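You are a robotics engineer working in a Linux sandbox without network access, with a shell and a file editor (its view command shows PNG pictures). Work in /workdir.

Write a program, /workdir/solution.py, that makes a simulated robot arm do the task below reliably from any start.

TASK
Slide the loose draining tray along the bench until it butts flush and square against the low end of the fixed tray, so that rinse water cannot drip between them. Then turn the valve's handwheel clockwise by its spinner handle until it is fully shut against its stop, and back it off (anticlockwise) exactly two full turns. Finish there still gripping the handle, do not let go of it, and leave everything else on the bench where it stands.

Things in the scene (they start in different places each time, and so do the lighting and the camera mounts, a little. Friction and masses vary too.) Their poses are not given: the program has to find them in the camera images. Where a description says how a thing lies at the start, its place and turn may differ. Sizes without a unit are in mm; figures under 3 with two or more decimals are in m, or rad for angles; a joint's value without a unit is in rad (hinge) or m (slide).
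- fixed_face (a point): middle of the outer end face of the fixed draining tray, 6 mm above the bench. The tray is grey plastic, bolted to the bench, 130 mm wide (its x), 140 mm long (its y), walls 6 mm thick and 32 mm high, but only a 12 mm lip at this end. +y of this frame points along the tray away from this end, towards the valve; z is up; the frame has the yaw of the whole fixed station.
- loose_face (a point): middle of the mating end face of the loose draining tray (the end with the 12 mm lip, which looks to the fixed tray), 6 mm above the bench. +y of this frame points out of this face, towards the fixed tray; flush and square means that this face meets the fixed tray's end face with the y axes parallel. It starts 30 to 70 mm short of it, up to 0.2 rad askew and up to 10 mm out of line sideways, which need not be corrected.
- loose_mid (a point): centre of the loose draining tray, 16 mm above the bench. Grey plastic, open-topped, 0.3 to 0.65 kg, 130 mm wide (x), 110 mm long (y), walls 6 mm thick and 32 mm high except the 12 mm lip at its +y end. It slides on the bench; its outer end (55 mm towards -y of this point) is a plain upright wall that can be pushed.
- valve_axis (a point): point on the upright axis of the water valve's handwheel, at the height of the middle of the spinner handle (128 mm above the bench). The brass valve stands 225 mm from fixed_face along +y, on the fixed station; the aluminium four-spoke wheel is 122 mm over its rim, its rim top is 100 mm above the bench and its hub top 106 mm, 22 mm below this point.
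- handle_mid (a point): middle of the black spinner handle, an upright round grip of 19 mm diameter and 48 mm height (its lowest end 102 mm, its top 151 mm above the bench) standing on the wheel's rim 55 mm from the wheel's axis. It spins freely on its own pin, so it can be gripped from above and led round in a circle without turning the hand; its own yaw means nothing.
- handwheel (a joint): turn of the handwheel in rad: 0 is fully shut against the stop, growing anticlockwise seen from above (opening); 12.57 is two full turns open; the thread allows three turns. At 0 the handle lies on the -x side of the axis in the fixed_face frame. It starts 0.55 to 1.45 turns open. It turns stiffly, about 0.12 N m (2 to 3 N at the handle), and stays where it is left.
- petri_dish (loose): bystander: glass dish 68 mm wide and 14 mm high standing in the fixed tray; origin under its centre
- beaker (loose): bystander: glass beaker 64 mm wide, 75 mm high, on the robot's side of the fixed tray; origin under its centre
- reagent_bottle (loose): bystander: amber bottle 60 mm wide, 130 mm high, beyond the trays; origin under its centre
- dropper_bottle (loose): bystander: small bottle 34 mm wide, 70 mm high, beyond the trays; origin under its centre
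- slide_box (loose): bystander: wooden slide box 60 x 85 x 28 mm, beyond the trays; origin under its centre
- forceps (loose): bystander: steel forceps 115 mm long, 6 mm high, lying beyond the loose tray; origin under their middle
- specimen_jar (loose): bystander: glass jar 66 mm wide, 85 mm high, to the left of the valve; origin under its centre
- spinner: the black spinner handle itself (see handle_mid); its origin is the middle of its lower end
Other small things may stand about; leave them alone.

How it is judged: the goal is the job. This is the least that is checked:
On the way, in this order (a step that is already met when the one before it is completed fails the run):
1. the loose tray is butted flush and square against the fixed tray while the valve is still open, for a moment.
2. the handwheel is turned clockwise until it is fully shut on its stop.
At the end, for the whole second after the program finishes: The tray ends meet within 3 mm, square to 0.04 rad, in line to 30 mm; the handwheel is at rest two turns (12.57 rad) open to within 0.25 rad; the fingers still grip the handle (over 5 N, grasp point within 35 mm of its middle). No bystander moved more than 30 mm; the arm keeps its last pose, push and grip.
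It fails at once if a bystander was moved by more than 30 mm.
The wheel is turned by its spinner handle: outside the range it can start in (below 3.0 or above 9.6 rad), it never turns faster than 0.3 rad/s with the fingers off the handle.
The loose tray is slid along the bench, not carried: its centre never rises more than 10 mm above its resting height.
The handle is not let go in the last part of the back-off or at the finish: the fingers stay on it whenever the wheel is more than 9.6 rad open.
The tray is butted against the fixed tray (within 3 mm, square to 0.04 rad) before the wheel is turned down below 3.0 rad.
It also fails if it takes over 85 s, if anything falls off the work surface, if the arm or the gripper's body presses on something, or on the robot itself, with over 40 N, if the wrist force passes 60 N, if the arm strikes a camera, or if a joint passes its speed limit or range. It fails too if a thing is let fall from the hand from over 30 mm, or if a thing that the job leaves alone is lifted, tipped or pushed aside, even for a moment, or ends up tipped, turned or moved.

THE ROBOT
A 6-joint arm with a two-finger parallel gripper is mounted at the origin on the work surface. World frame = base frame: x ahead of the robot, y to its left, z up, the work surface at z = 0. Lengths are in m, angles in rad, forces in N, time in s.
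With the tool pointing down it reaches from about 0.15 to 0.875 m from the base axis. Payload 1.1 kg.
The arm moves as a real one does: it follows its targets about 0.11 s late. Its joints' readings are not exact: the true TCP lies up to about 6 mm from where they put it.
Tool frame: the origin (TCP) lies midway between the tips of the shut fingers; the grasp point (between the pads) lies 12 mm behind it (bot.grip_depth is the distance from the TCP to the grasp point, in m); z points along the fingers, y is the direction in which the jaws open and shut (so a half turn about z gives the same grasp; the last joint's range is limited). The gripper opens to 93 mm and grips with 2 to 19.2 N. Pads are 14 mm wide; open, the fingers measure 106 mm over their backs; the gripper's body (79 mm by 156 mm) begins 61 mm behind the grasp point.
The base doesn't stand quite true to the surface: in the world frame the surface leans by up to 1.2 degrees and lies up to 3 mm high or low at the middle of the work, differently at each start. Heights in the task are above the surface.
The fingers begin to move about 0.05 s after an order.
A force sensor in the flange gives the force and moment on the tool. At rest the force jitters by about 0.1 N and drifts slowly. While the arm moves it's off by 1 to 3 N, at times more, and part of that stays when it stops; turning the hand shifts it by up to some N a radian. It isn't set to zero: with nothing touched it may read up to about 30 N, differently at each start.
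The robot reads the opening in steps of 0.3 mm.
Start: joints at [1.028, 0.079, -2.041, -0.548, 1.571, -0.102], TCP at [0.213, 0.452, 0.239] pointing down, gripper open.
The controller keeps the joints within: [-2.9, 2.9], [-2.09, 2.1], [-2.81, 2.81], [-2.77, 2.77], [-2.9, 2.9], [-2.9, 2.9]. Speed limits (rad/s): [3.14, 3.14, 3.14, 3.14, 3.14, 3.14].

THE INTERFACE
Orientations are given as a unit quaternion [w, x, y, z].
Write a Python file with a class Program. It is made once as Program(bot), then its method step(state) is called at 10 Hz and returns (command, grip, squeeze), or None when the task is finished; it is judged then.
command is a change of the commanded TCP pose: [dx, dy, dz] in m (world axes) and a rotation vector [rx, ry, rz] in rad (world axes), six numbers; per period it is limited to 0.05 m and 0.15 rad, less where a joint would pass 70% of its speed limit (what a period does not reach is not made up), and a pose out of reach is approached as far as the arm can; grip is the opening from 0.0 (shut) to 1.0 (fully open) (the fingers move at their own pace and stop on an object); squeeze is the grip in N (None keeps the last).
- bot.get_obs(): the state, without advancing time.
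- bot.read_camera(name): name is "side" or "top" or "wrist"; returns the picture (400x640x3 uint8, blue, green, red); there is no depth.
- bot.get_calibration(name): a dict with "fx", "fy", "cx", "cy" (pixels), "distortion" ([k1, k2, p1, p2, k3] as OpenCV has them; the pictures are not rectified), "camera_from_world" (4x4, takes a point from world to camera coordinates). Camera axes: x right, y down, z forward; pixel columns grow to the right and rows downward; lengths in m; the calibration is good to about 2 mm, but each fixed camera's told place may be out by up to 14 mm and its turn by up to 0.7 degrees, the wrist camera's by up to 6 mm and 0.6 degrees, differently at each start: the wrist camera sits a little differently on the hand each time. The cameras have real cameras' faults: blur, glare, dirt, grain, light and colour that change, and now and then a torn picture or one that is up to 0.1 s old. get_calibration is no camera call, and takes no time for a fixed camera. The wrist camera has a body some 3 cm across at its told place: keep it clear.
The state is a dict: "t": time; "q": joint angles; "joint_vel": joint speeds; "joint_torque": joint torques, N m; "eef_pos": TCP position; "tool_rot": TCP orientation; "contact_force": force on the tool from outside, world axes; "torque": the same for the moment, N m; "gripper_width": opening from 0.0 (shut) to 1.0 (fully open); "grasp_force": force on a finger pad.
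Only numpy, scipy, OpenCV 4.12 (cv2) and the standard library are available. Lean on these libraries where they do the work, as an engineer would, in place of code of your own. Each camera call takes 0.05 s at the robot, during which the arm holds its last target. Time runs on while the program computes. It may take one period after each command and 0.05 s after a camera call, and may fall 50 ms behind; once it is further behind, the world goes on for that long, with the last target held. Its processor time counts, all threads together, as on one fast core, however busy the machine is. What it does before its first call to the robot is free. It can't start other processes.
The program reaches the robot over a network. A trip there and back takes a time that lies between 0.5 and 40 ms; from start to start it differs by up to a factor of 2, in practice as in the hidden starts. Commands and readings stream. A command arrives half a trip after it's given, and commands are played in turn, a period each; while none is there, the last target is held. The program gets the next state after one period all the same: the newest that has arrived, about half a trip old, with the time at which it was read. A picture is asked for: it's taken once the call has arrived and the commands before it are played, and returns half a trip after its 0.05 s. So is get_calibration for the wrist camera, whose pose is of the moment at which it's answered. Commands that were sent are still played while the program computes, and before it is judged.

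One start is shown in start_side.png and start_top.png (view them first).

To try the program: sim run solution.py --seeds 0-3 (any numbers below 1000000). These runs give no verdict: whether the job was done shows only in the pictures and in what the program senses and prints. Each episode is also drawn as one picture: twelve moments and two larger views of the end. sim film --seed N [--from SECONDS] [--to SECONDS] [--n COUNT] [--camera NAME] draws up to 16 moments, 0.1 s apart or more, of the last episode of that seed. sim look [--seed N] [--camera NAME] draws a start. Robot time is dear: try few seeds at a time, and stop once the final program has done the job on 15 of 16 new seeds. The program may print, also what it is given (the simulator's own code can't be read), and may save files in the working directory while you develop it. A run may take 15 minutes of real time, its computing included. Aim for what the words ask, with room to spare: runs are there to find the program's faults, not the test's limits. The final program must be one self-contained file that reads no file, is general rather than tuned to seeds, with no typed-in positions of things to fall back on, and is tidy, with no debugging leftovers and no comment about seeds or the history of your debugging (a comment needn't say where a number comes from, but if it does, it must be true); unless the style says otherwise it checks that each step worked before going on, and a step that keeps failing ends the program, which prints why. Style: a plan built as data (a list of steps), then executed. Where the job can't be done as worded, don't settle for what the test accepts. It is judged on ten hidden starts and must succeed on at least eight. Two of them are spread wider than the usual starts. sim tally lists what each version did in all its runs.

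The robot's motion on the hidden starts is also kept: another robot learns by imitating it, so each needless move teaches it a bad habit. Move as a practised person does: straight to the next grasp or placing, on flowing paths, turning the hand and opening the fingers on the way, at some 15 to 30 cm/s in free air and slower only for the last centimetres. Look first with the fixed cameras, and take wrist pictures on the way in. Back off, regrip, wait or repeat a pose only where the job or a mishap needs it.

View /workdir/start_side.png

View /workdir/start_top.png

```bash
cd /workdir; ls -la; sim --help; sim run --help; sim look --help; sim film --help; nproc; python3 -V
```

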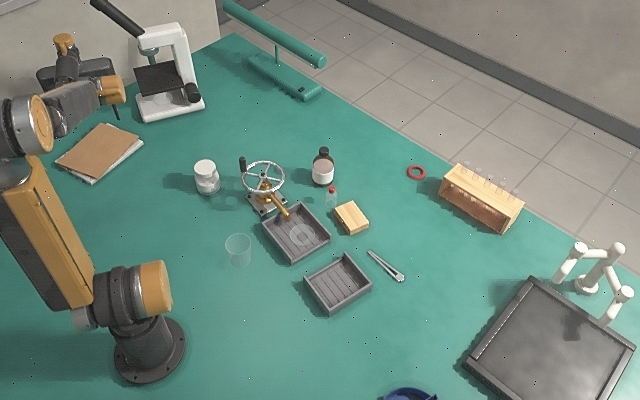

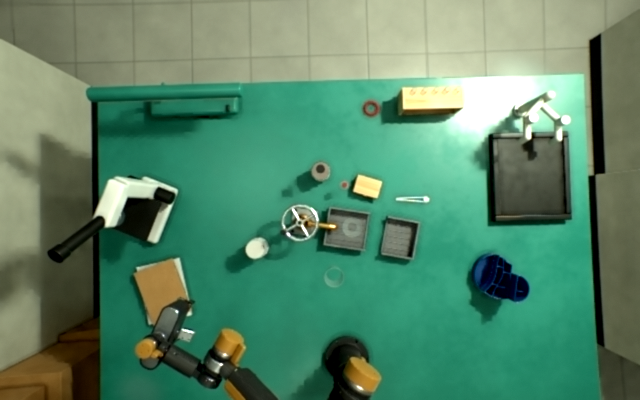

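```text
total 656
drwxr-xr-x  3 agent agent   4096 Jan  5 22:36 .
drwxr-xr-x 23 root  root    4096 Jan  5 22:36 ..
drwxr-xr-x  2 agent agent   4096 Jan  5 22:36 pics
-rw-r--r--  1 agent agent 376820 Jan  1  1970 start_side.png
-rw-r--r--  1 agent agent 282436 Jan  1  1970 start_top.png
usage: sim [-h] {run,look,film,tally} ...

positional arguments:
  {run,look,film,tally}

options:
  -h, --help            show this help message and exit
usage: sim run [-h] [--seeds SEEDS] [--film] program

positional arguments:
  program

options:
  -h, --help     show this help message and exit
  --seeds SEEDS
  --film
usage: sim look [-h] [--seed SEED] [--camera CAMERA]

options:
  -h, --help       show this help message and exit
  --seed SEED
  --camera CAMERA
usage: sim film [-h] [--seed SEED] [--from START] [--to STOP] [--n N]
                [--camera CAMERA]

options:
  -h, --help       show this help message and exit
  --seed SEED
  --from START
  --to STOP
  --n N
  --camera CAMERA
4
Python 3.13.15
```

```bash
cd /workdir; mkdir -p d; cat > p0.py <<'E'
import numpy as np, cv2, pickle, time, os
class Program:
    def __init__(s,bot):
        s.bot=bot
    def step(s,st):
        b=s.bot; D={'st':st}
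        for n in ('side','top','wrist'):
            D[n]=[b.read_camera(n) for i in range(3)]; D[n+'_c']=b.get_calibration(n)
        k=len([f for f in os.listdir('d') if f.startswith('s')])
        pickle.dump(D,open(f'd/s{k}.pk','wb'))
        np.set_printoptions(precision=4,suppress=True)
        print(k,st,b.grip_depth,[x for x in dir(b) if x[0]!='_'])
        for n in ('side','top','wrist'): print(n,D[n+'_c'], np.linalg.inv(D[n+'_c']['camera_from_world']))
        return None
E
time sim run p0.py --seeds 0; ls d pics; for s in 1 2; do sim look --seed $s --camera top; done; sim look --seed 0 --camera wrist; sim tally
```

```text
seed 0: ran (1.91 s)
  peaks (forces smoothed over 0.04 s; joint_speed as a share of its limit): {'wrist_N': 0.04, 'joint_speed': 0.0}
  printed:
    0 {'t': 0.0, 'q': array([ 1.0277,  0.0789, -2.0406, -0.5476,  1.5708, -0.1023]), 'joint_vel': array([ 0.0015, -0.0044, -0.0029, -0.0023, -0.0021,  0.0002]), 'joint_torque': array([ -0.0351, -12.482 ,   9.551 ,  -1.6648,  -0.0056,   0.0013]), 'eef_pos': array([0.2132, 0.4521, 0.2383]), 'tool_rot': array([ 0.0002,  0.8446,  0.5354, -0.0005]), 'contact_force': array([  5.7933,  10.6931, -17.8827]), 'torque': array([ 0.2446, -0.3242, -0.1136]), 'grasp_force': 0.0, 'gripper_width': 1.000343642611684} 0.0115 ['PlanningError', 'get_calibration', 'get_obs', 'grip_depth', 'read_camera']
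    side {'fx': 485.0, 'fy': 485.0, 'cx': 310.5, 'cy': 179.0, 'distortion': array([ 0.16, -0.22,  0.  ,  0.  ,  0.  ]), 'camera_from_world': array([[ 0.6805, -0.7327, -0.0095, -0.3418],
           [-0.5461, -0.4985, -0.6732,  0.3912],
           [ 0.4885,  0.4633, -0.7394,  1.0707],
           [ 0.    ,  0.    ,  0.    ,  1.    ]])} [[ 0.6805 -0.5461  0.4885 -0.0768]
     [-0.7327 -0.4985  0.4633 -0.5514]
     [-0.0095 -0.6732 -0.7394  1.0518]
     [ 0.      0.      0.      1.    ]]
    top {'fx': 366.26666666666665, 'fy': 366.26666666666665, 'cx': 319.5, 'cy': 199.5, 'distortion': array([-0.05,  0.06,  0.  ,  0.  ,  0.  ]), 'camera_from_world': array([[-0.013 , -0.9999, -0.0095,  0.0545],
           [-0.9982,  0.0136, -0.0589,  0.5691],
           [ 0.059 ,  0.0087, -0.9982,  1.2117],
           [ 0.    ,  0.    ,  0.    ,  1.    ]])} [[-0.013  -0.9982  0.059   0.4974]
     [-0.9999  0.0136  0.0087  0.0362]
     [-0.0095 -0.0589 -0.9982  1.2436]
     [ 0.      0.      0.      1.    ]]
    wrist {'fx': 386.78, 'fy': 386.3, 'cx': 323.41, 'cy': 203.35, 'distortion': array([-0.0549,  0.065 ,  0.0004,  0.0004, -0.0209]), 'camera_from_world': array([[ 0.9039, -0.4277, -0.0003, -0.0126],
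           [-0.4083, -0.8632,  0.2968,  0.4397],
           [-0.1272, -0.2682, -0.9549,  0.5344],
           [ 0.    ,  0.    ,  0.    ,  1.    ]])} [[ 0.9039 -0.4083 -0.1272  0.2589]
     [-0.4277 -0.8632 -0.2682  0.5175]
     [-0.0003  0.2968 -0.9549  0.3798]
     [ 0.      0.      0.      1.    ]]
1 run
d:
s0.pk

pics:
picture: /workdir/pics/look_1.png
picture: /workdir/pics/look_2.png
picture: /workdir/pics/look_3.png
version 1, p0.py: 1 runs, on seeds 0; peak wrist force 0 N, highest fall 0 mm, largest shift of a thing to be left alone 0 mm
The program as it stands hasn't run.

real	0m4.190s
user	0m0.015s
sys	0m0.011s
```

```bash
cd /workdir; for s in 3 4 5 6 7 8 9 10 11 12; do sim look --seed $s --camera top; done; python3 -c "
import cv2,numpy as np
I=[cv2.imread(f'pics/look_{i}.png') for i in [1,2]+list(range(4,14))]
print(I[0].shape)
cv2.imwrite('d/m.png',np.vstack([np.hstack(I[i*3:i*3+3]) for i in range(4)]))"
```

View /workdir/d/m.png

View /workdir/pics/look_3.png

```text
picture: /workdir/pics/look_4.png
picture: /workdir/pics/look_5.png
picture: /workdir/pics/look_6.png
picture: /workdir/pics/look_7.png
picture: /workdir/pics/look_8.png
picture: /workdir/pics/look_9.png
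picture: /workdir/pics/look_10.png
picture: /workdir/pics/look_11.png
picture: /workdir/pics/look_12.png
picture: /workdir/pics/look_13.png
(400, 640, 3)
```

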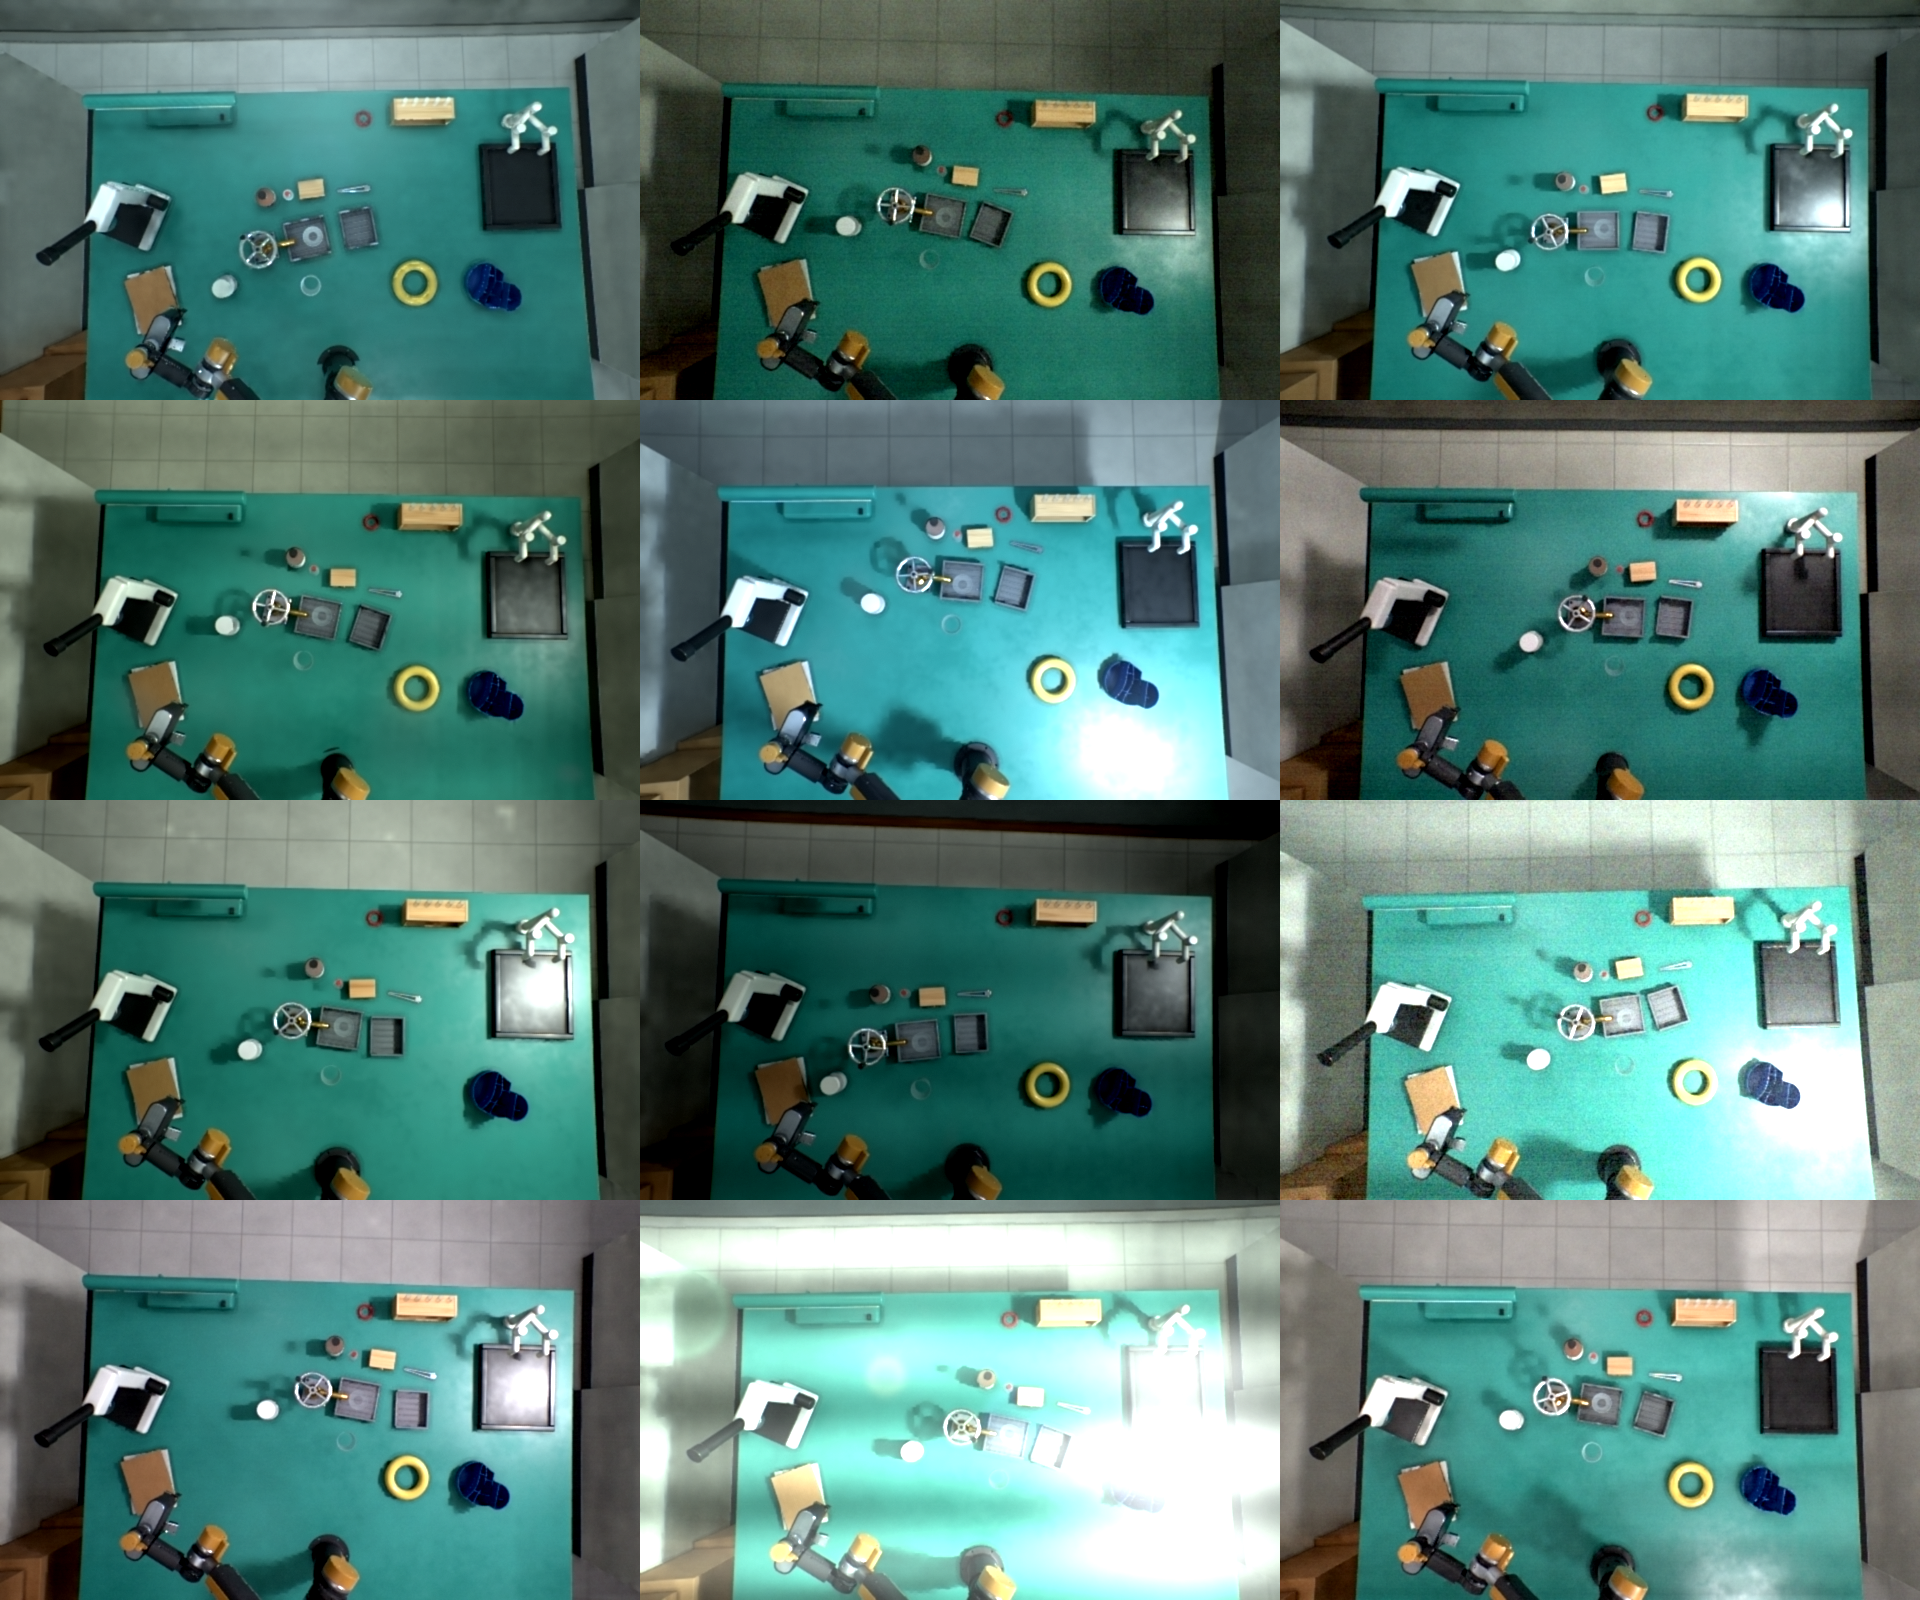

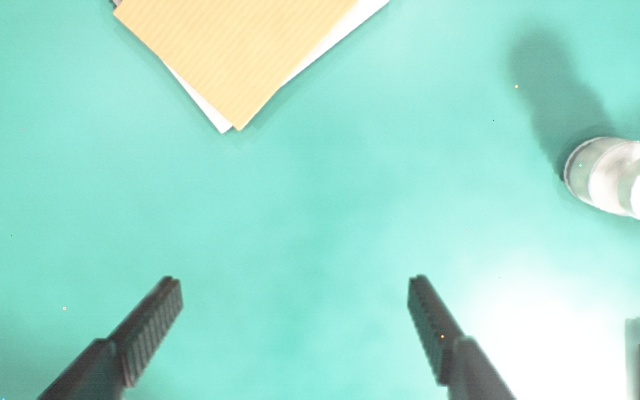

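```bash
cd /workdir; cat > p1.py <<'E'
import numpy as np, cv2, pickle, time, os
from scipy.spatial.transform import Rotation as R
class Program:
    def __init__(s,bot):
        s.bot=bot; s.g=s.run(); s.L=[]; s.P=[]
    def step(s,st):
        s.st=st
        if not s.L: s.p=st['eef_pos'].copy()
        s.L.append((dict(st),s.p.copy()))
        return next(s.g,None)
    def pic(s,n='wrist'):
        t0=s.bot.get_obs()['t']
        im=s.bot.read_camera(n); o=s.bot.get_obs(); c=s.bot.get_calibration(n); o2=s.bot.get_obs()
        s.P.append((n,im,c,o,o2)); print(n,s.st['t'],t0,o['t'],o2['t'])
    def go(s,p,dy,n,g=1.):
        p0=s.p.copy(); u0=0
        for i in range(1,n+1):
            u=.5-.5*np.cos(np.pi*i/n); d=(np.array(p)-p0)*(u-u0); s.p=s.p+d
            yield np.r_[d,0,0,dy*(u-u0)],g,None
            u0=u
    def run(s):
        for n in('top','side','wrist'): s.pic(n)
        for p,dy,n,g in(((.40,.05,.24),.44,20,1),((.40,.05,.18),0,6,.6),((.38,-.1,.18),0,10,.6),((.36,-.25,.14),0,10,.6),((.36,-.25,.07),0,6,.2),((.36,-.2,.2),0,10,0)):
            yield from s.go(p,dy,n,g); yield from s.go(p,0,5,g); s.pic()
        c=s.p-[.055,0,0]
        for i in range(1,50):
            p=c+.055*np.array([np.cos(.27*i),np.sin(.27*i),0]); d=p-s.p; s.p=p
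            yield np.r_[d,0,0,0],1,None
            if i in(30,35,40,45): s.pic()
        yield from s.go(s.p,0,6)
        pickle.dump((s.L,s.P),open('d/survey.pk','wb'))
E
sim run p1.py --seeds 0; python3 -c "
import cv2,numpy as np,pickle
L,P=pickle.load(open('d/survey.pk','rb'))
I=[p[1] for p in P[2:11]]
cv2.imwrite('d/m.png',np.vstack([np.hstack(I[i*3:i*3+3]) for i in range(3)]))
np.set_printoptions(precision=1,suppress=True,linewidth=200)
for s,p in L[-60:]: print(round(s['t'],3),p*1e3,s['eef_pos']*1e3,round(np.linalg.norm(s['eef_pos'][:2]-[.305,-.2])*1e3,1),s['contact_force'])
from scipy.spatial.transform import Rotation as R
np.set_printoptions(precision=4)
for n,im,c,o,o2 in P[2:]:
  for oo in (o,o2):
    T=np.eye(4);T[:3,:3]=R.from_quat(oo['tool_rot'],scalar_first=True).as_matrix();T[:3,3]=oo['eef_pos']
    M=np.linalg.inv(c['camera_from_world']@T);print(M[:3,3],R.from_matrix(M[:3,:3]).as_rotvec(),end=' ')
  print()
"
```

View /workdir/d/m.png

```text
seed 0: ran (17.04 s)
  peaks (forces smoothed over 0.04 s; joint_speed as a share of its limit): {'wrist_N': 0.88, 'joint_speed': 0.39}
  printed:
    top 0.0 0.0 0.0583 0.0583
    side 0.0 0.0583 0.125 0.125
    wrist 0.0 0.125 0.1917 0.2083
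    wrist 2.7083 2.7083 2.7667 2.7833
    wrist 3.8833 3.8833 3.95 3.9667
    wrist 5.4667 5.4667 5.5333 5.55
    wrist 7.05 7.05 7.1167 7.1333
    wrist 8.2333 8.2333 8.3 8.3167
    wrist 9.8167 9.8167 9.8833 9.9
    wrist 12.9 12.9 12.9667 12.9833
    wrist 13.4833 13.4833 13.55 13.5667
    wrist 14.0667 14.0667 14.1333 14.15
    wrist 14.65 14.65 14.7167 14.725
seed 0 drawn, picture: /workdir/pics/film_2_0.png
1 run
9.417 [ 360. -200.  200.] [ 359.5 -200.4  199.1] 54.5 [  2.3  10.5 -18.5]
9.517 [ 360. -200.  200.] [ 359.5 -199.9  199.7] 54.5 [  2.3  10.3 -19.1]
9.617 [ 360. -200.  200.] [ 359.6 -199.8  199.8] 54.6 [  2.5  10.2 -18.7]
9.717 [ 360. -200.  200.] [ 359.8 -199.8  200. ] 54.8 [  2.1  10.  -18.8]
9.817 [ 360. -200.  200.] [ 359.9 -199.8  200.1] 54.9 [  2.5  10.1 -18.8]
10.0 [ 358.  -185.3  200. ] [ 360.2 -199.   200.3] 55.2 [  2.4   9.4 -18.7]
10.1 [ 352.2 -171.7  200. ] [ 358.7 -188.7  200.3] 54.9 [  3.7  10.4 -17.6]
10.2 [ 342.9 -160.2  200. ] [ 353.5 -174.6  200.3] 54.7 [  2.   11.2 -19.3]
10.3 [ 330.9 -151.5  200. ] [ 345.1 -162.5  200.5] 54.9 [  3.2  10.4 -17.5]
10.4 [ 317.  -146.3  200. ] [ 333.8 -153.2  200.6] 55.0 [  2.4  11.5 -17.9]
10.5 [ 302.3 -145.1  200. ] [ 320.7 -146.7  200.7] 55.5 [  2.8  10.7 -17.2]
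10.6 [ 287.7 -147.8  200. ] [ 306.4 -144.5  200.8] 55.5 [  3.4  10.5 -17.8]
10.7 [ 274.4 -154.3  200. ] [ 291.9 -146.4  200.9] 55.2 [  3.7  10.8 -16.8]
10.8 [ 263.3 -164.1  200. ] [ 278.6 -152.1  201. ] 54.7 [  1.6  10.  -18.2]
10.9 [ 255.3 -176.5  200. ] [ 267.2 -161.1  201.1] 54.2 [  3.4  10.7 -18.7]
11.0 [ 250.8 -190.6  200. ] [ 258.5 -172.8  201.2] 53.9 [  2.9  10.7 -18.8]
11.1 [ 250.3 -205.4  200. ] [ 252.5 -185.7  200.6] 54.4 [  2.    9.6 -19. ]
11.2 [ 253.7 -219.8  200. ] [ 251.1 -200.2  200.8] 53.9 [  1.1  12.  -19.2]
11.3 [ 260.8 -232.8  200. ] [ 253.5 -214.6  200.9] 53.5 [  1.4  10.2 -17.7]
11.4 [ 271.2 -243.4  200. ] [ 259.7 -227.7  200.8] 53.1 [  2.2  10.1 -18.7]
11.5 [ 284.  -250.8  200. ] [ 268.9 -239.   200.8] 53.1 [  1.9  10.5 -20.1]
11.6 [ 298.3 -254.6  200. ] [ 280.7 -247.5  200.7] 53.3 [  1.2  10.4 -17.8]
11.7 [ 313.1 -254.4  200. ] [ 294.5 -252.1  200.7] 53.2 [  2.    9.8 -18.1]
11.8 [ 327.3 -250.3  200. ] [ 309.1 -252.9  200.6] 53.0 [  2.5  10.7 -18. ]
11.9 [ 339.9 -242.5  200. ] [ 323.5 -249.8  200.6] 53.1 [  3.5   9.8 -18.5]
12.0 [ 350.  -231.7  200. ] [ 336.4 -242.9  200.4] 53.2 [  2.8   9.5 -19.1]
12.1 [ 356.8 -218.5  200. ] [ 347.  -232.8  200.4] 53.3 [  2.5  10.2 -18.8]
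12.2 [ 359.9 -204.   200. ] [ 355.  -220.5  200.4] 54.0 [  2.9   9.9 -17. ]
12.3 [ 358.9 -189.2  200. ] [ 359.4 -206.8  200.5] 54.8 [  2.3  11.  -18.9]
12.4 [ 354.1 -175.2  200. ] [ 359.3 -192.1  200.4] 54.9 [  1.6  11.2 -19.4]
12.5 [ 345.7 -163.   200. ] [ 355.1 -178.   200.3] 54.7 [  3.1  11.8 -18.3]
12.6 [ 334.4 -153.5  200. ] [ 347.5 -165.4  200.4] 54.8 [  3.5  11.8 -17.6]
12.7 [ 320.9 -147.4  200. ] [ 336.9 -155.4  200.5] 54.8 [  2.8  10.1 -18.2]
12.8 [ 306.3 -145.   200. ] [ 324.2 -148.1  200.5] 55.3 [  2.6  11.7 -18.3]
12.9 [ 291.6 -146.7  200. ] [ 310.  -144.8  200.6] 55.5 [  2.4  11.1 -18.8]
13.083 [ 277.9 -152.2  200. ] [ 291.8 -146.3  201.1] 55.3 [  4.3  11.5 -17.2]
13.183 [ 266.1 -161.1  200. ] [ 281.2 -150.6  200.2] 54.8 [  2.6  11.6 -17.9]
13.283 [ 257.1 -172.9  200. ] [ 269.5 -158.9  200.4] 54.3 [  2.   10.6 -19.1]
13.383 [ 251.6 -186.7  200. ] [ 260.1 -170.   200.6] 54.0 [  2.7  11.2 -19.1]
13.483 [ 250.  -201.4  200. ] [ 253.  -182.4  200.1] 54.9 [  1.   12.  -18.4]
13.667 [ 252.4 -216.   200. ] [ 249.8 -200.9  199.8] 55.2 [  2.5  11.9 -18.5]
13.767 [ 258.6 -229.5  200. ] [ 252.4 -212.1  200.7] 54.0 [  1.7  11.  -17.3]
13.867 [ 268.1 -240.8  200. ] [ 257.6 -225.4  200.6] 53.7 [  0.8  11.2 -17.9]
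13.967 [ 280.3 -249.1  200. ] [ 266.1 -237.2  200.4] 53.8 [  0.8  10.9 -16.8]
14.067 [ 294.3 -254.   200. ] [ 277.1 -246.7  200.3] 54.3 [  2.1  11.3 -17.5]
14.25 [ 309.1 -254.8  200. ] [ 294.3 -253.4  199.5] 54.5 [  1.7  10.9 -18.4]
14.35 [ 323.6 -251.8  200. ] [ 305.8 -254.4  200.7] 54.4 [  2.6  10.8 -18.2]
14.45 [ 336.7 -244.9  200. ] [ 320.3 -252.1  200.5] 54.3 [  2.   10.6 -18.7]
14.55 [ 347.5 -234.9  200. ] [ 333.7 -246.   200.1] 54.2 [  2.5  10.3 -18.6]
14.65 [ 355.3 -222.2  200. ] [ 345.1 -236.6  200. ] 54.2 [  2.4  10.2 -18.4]
14.825 [ 359.4 -208.   200. ] [ 355.9 -221.3  200. ] 55.1 [  1.7  10.3 -18.2]
14.925 [ 359.6 -193.2  200. ] [ 359.2 -211.2  200.1] 55.3 [  2.7   9.5 -19.2]
15.025 [ 355.8 -178.9  200. ] [ 359.8 -196.6  200.1] 54.9 [  2.2  10.1 -18.7]
15.125 [ 348.3 -166.1  200. ] [ 356.7 -181.8  200.2] 54.8 [  1.7  11.2 -18.2]
15.225 [ 348.3 -166.1  200. ] [ 350.8 -169.4  200.5] 55.1 [  2.2  12.  -18.2]
15.325 [ 348.3 -166.1  200. ] [ 349.  -166.1  201.1] 55.6 [  2.4  10.7 -18.5]
15.425 [ 348.3 -166.1  200. ] [ 348.8 -165.9  200.9] 55.5 [  2.8  10.2 -18.3]
15.525 [ 348.3 -166.1  200. ] [ 348.7 -165.9  200.9] 55.4 [  2.2  10.2 -18.8]
15.625 [ 348.3 -166.1  200. ] [ 348.7 -165.9  200.8] 55.4 [  2.9  10.6 -18.7]
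15.725 [ 348.3 -166.1  200. ] [ 348.6 -165.9  200.7] 55.4 [  2.9  10.2 -18.6]
[ 0.0785  0.0134 -0.1414] [-0.2356 -0.2362  1.559 ] [ 0.0785  0.0134 -0.1414] [-0.2356 -0.2362  1.559 ] 
[ 0.0785  0.0134 -0.1414] [-0.2356 -0.2362  1.559 ] [ 0.0785  0.0134 -0.1414] [-0.2356 -0.2362  1.559 ] 
[ 0.0785  0.0134 -0.1414] [-0.2356 -0.2362  1.559 ] [ 0.0785  0.0134 -0.1414] [-0.2356 -0.2362  1.559 ] 
[ 0.0785  0.0134 -0.1414] [-0.2356 -0.2362  1.559 ] [ 0.0785  0.0134 -0.1414] [-0.2356 -0.2362  1.559 ] 
[ 0.0785  0.0134 -0.1414] [-0.2356 -0.2362  1.559 ] [ 0.0785  0.0134 -0.1414] [-0.2356 -0.2362  1.559 ] 
[ 0.0785  0.0134 -0.1414] [-0.2356 -0.2362  1.559 ] [ 0.0785  0.0134 -0.1414] [-0.2356 -0.2362  1.559 ] 
[ 0.0786  0.0134 -0.1415] [-0.2357 -0.2362  1.5589] [ 0.0785  0.0134 -0.1414] [-0.2356 -0.2362  1.559 ] 
[ 0.0784  0.0113 -0.1415] [-0.2359 -0.2363  1.5596] [ 0.0785  0.0134 -0.1414] [-0.2356 -0.2362  1.559 ] 
[ 0.0764  0.0131 -0.1414] [-0.2354 -0.2363  1.5596] [ 0.0785  0.0134 -0.1414] [-0.2356 -0.2362  1.559 ] 
[ 0.0778  0.0153 -0.1414] [-0.2356 -0.2361  1.5586] [ 0.0785  0.0134 -0.1414] [-0.2356 -0.2362  1.559 ] 
[ 0.0803  0.0145 -0.1415] [-0.2357 -0.2359  1.5583] [ 0.0794  0.0139 -0.1415] [-0.2357 -0.2361  1.5586]
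```

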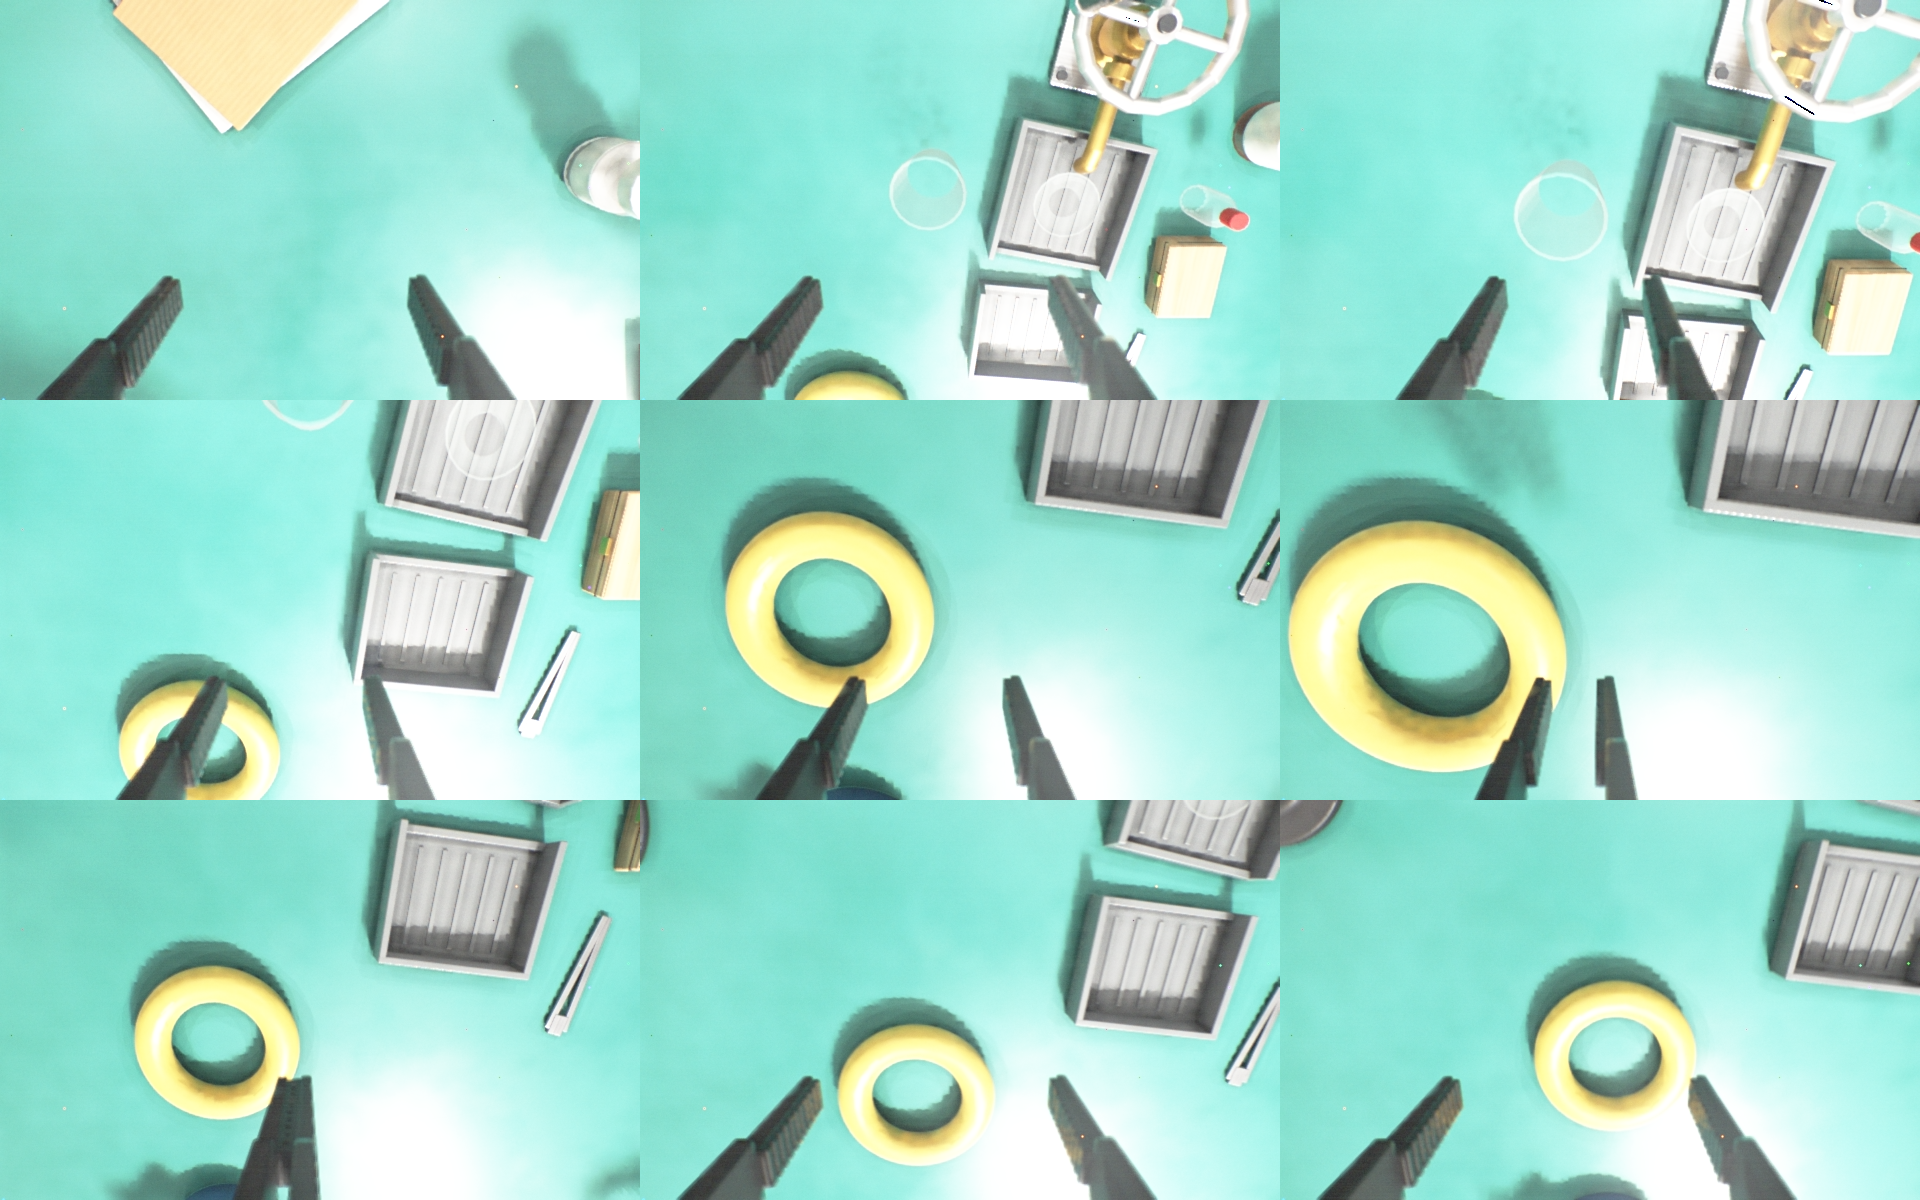

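```bash
cd /workdir; rm d/s0.pk; cat > p0.py <<'E'
import numpy as np, cv2, pickle, time, os
class Program:
    def __init__(s,bot):
        s.bot=bot
    def step(s,st):
        b=s.bot; D={'st':st}
        for n in ('side','top','wrist'):
            D[n]=[b.read_camera(n) for i in range(2)]; D[n+'_c']=b.get_calibration(n)
        k=int(D['top'][0].sum())
        pickle.dump(D,open(f'd/tmp{k}.pk','wb'))
        print('KEY',k)
        return None
E
cat > ren.py <<'E'
import sys,re,os
pre=sys.argv[1]
for l in sys.stdin:
    m=re.match(r'seed (\d+):',l)
    if m: s=m[1]
    m=re.search(r'KEY (\d+)',l)
    if m:
        if os.path.exists(f'd/tmp{m[1]}.pk'): os.rename(f'd/tmp{m[1]}.pk',f'd/{pre}{s}.pk')
    else: print(l,end='')
E
sim run p0.py --seeds 0-15 | python3 ren.py s | grep -c ran; ls d;  python3 -c "
import cv2,numpy as np,pickle
from scipy.spatial.transform import Rotation as R
np.set_printoptions(precision=4,suppress=True)
D=[pickle.load(open(f'd/s{i}.pk','rb')) for i in range(16)]
for n in ('side','wrist'):
  I=[d[n][0][60:360,120:520] if n=='side' else d[n][0][200:,60:560] for d in D]
  cv2.imwrite(f'd/{n}.png',np.vstack([np.hstack(I[i*4:i*4+4]) for i in range(4)]))
for d in D:
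    oo=d['st'];c=d['wrist_c']
    T=np.eye(4);T[:3,:3]=R.from_quat(oo['tool_rot'],scalar_first=True).as_matrix();T[:3,3]=oo['eef_pos']
    M=np.linalg.inv(c['camera_from_world']@T);print(M[:3,3],R.from_matrix(M[:3,:3]).as_rotvec(),oo['eef_pos'],np.linalg.inv(d['top_c']['camera_from_world'])[:3,3])
"
```

View /workdir/d/side.png

View /workdir/d/wrist.png

```text
16
m.png
s0.pk
s1.pk
s10.pk
s11.pk
s12.pk
s13.pk
s14.pk
s15.pk
s2.pk
s3.pk
s4.pk
s5.pk
s6.pk
s7.pk
s8.pk
s9.pk
survey.pk
[ 0.0785  0.0134 -0.1416] [-0.2355 -0.2361  1.559 ] [0.2132 0.4521 0.2383] [0.4974 0.0362 1.2436]
[ 0.0785  0.0134 -0.1416] [-0.2354 -0.236   1.559 ] [0.213  0.4517 0.2377] [0.4903 0.065  1.2569]
[ 0.0785  0.0134 -0.1416] [-0.2355 -0.2361  1.559 ] [0.213  0.4517 0.2378] [0.4835 0.0591 1.2693]
[ 0.0785  0.0134 -0.1414] [-0.2356 -0.2362  1.559 ] [0.213  0.4517 0.2376] [0.4749 0.0531 1.2656]
[ 0.0785  0.0134 -0.1416] [-0.2354 -0.236   1.559 ] [0.213  0.4517 0.2377] [0.487  0.0538 1.2596]
[ 0.0785  0.0134 -0.1416] [-0.2355 -0.2361  1.559 ] [0.2132 0.4521 0.2383] [0.4841 0.0514 1.2449]
[ 0.0785  0.0134 -0.1416] [-0.2354 -0.236   1.559 ] [0.213  0.4517 0.2377] [0.5252 0.0445 1.2567]
[ 0.0785  0.0134 -0.1416] [-0.2355 -0.2361  1.559 ] [0.213  0.4517 0.2378] [0.4527 0.0298 1.2421]
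[ 0.0785  0.0134 -0.1416] [-0.2354 -0.236   1.559 ] [0.2132 0.4521 0.2383] [0.5142 0.0677 1.2584]
[ 0.0785  0.0134 -0.1415] [-0.2356 -0.2362  1.559 ] [0.2132 0.4521 0.2381] [0.5061 0.0738 1.2643]
[ 0.0785  0.0134 -0.1416] [-0.2355 -0.236   1.559 ] [0.213  0.4517 0.2377] [0.5283 0.0369 1.2696]
[ 0.0785  0.0134 -0.1416] [-0.2355 -0.236   1.559 ] [0.2132 0.4521 0.2383] [0.4664 0.061  1.2663]
[ 0.0786  0.0134 -0.1415] [-0.2356 -0.2362  1.559 ] [0.2132 0.4521 0.2381] [0.4726 0.0806 1.2498]
[ 0.0785  0.0134 -0.1416] [-0.2355 -0.236   1.559 ] [0.2132 0.4521 0.2383] [0.5226 0.054  1.2696]
[ 0.0785  0.0134 -0.1416] [-0.2355 -0.236   1.559 ] [0.213  0.4517 0.2377] [0.4921 0.077  1.2567]
[ 0.0785  0.0134 -0.1416] [-0.2355 -0.2361  1.559 ] [0.2132 0.4521 0.2383] [0.481  0.0445 1.2643]
```

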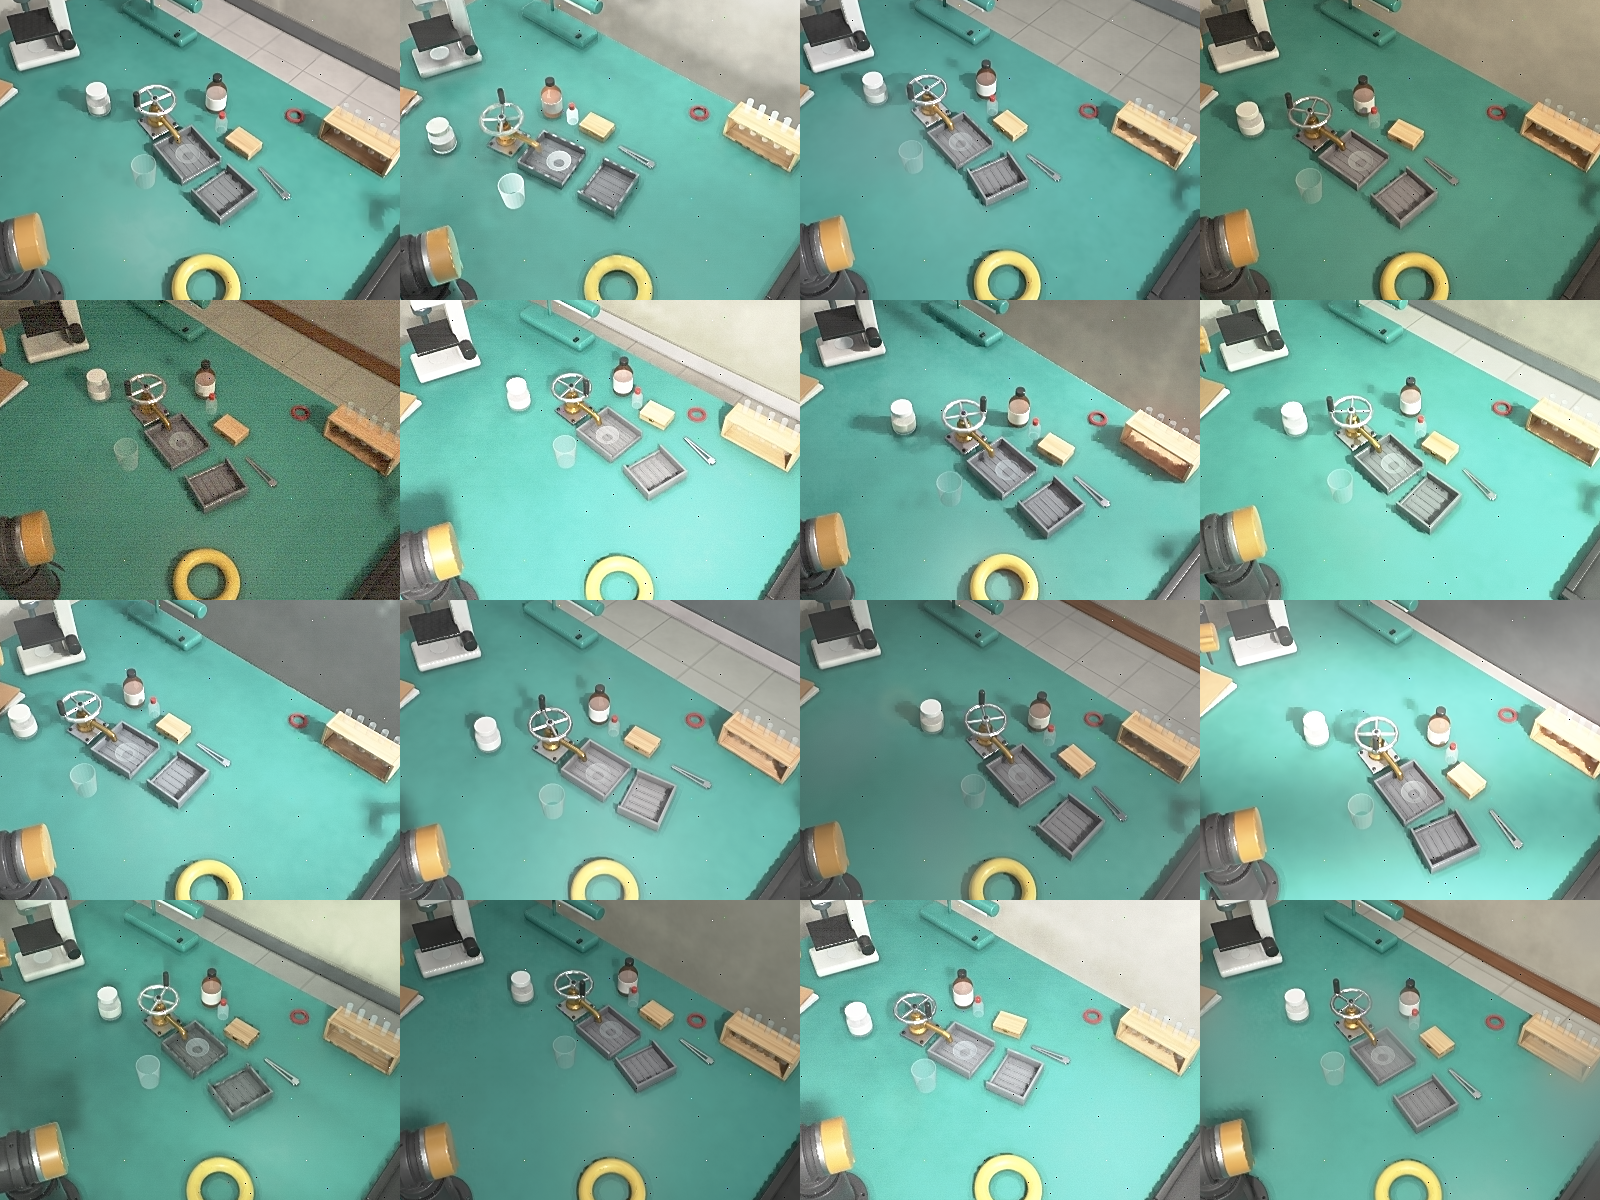

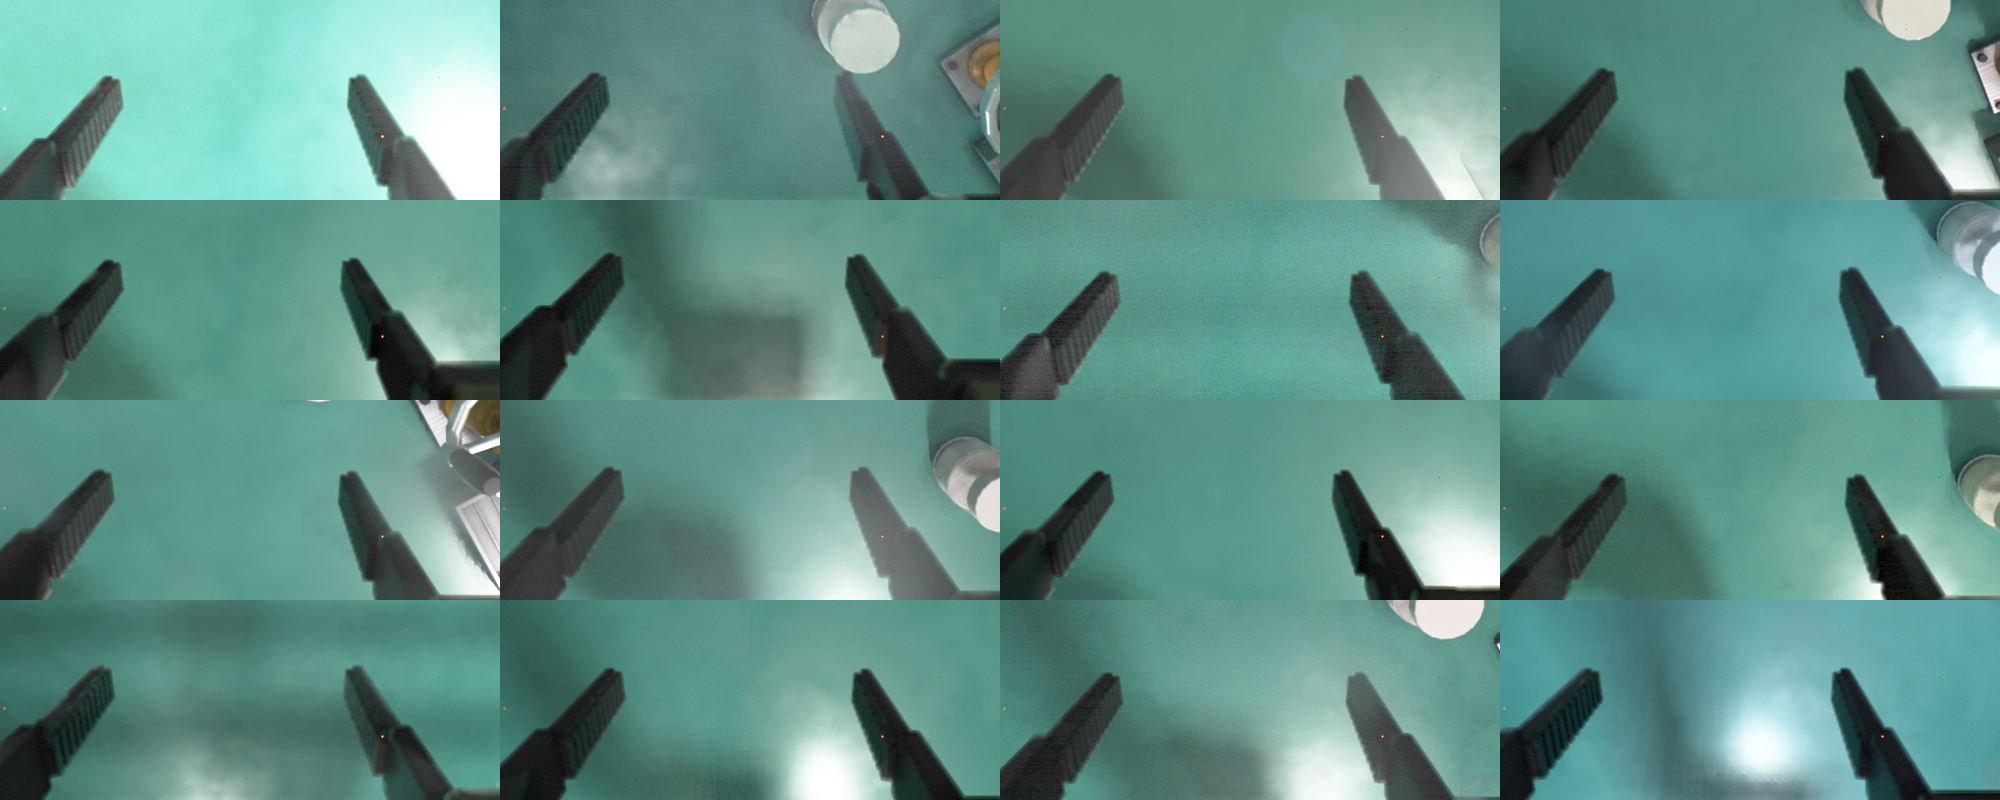

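```bash
cd /workdir; python3 -c "
import cv2,numpy as np,pickle
d=pickle.load(open('d/s10.pk','rb'))
im=d['wrist'][0]
def z(im,x,y,w,h,k):
    o=cv2.resize(im[y:y+h,x:x+w],None,fx=k,fy=k,interpolation=cv2.INTER_CUBIC)
    for u in range(x,x+w,20): cv2.putText(o,str(u),((u-x)*k,12),0,.4,(0,0,255)); cv2.line(o,((u-x)*k,0),((u-x)*k,8),(0,0,255))
    for v in range(y,y+h,20): cv2.putText(o,str(v),(0,(v-y)*k),0,.4,(0,0,255))
    return o
a=np.hstack([z(im,40,260,160,140,5),z(im,380,260,160,140,5)])
b=np.hstack([z(d['side'][0],250,140,200,180,4),z(d['top'][0],260,100,200,180,4)])
cv2.imwrite('d/m.png',np.vstack([a,b]))
"
```

View /workdir/d/m.png

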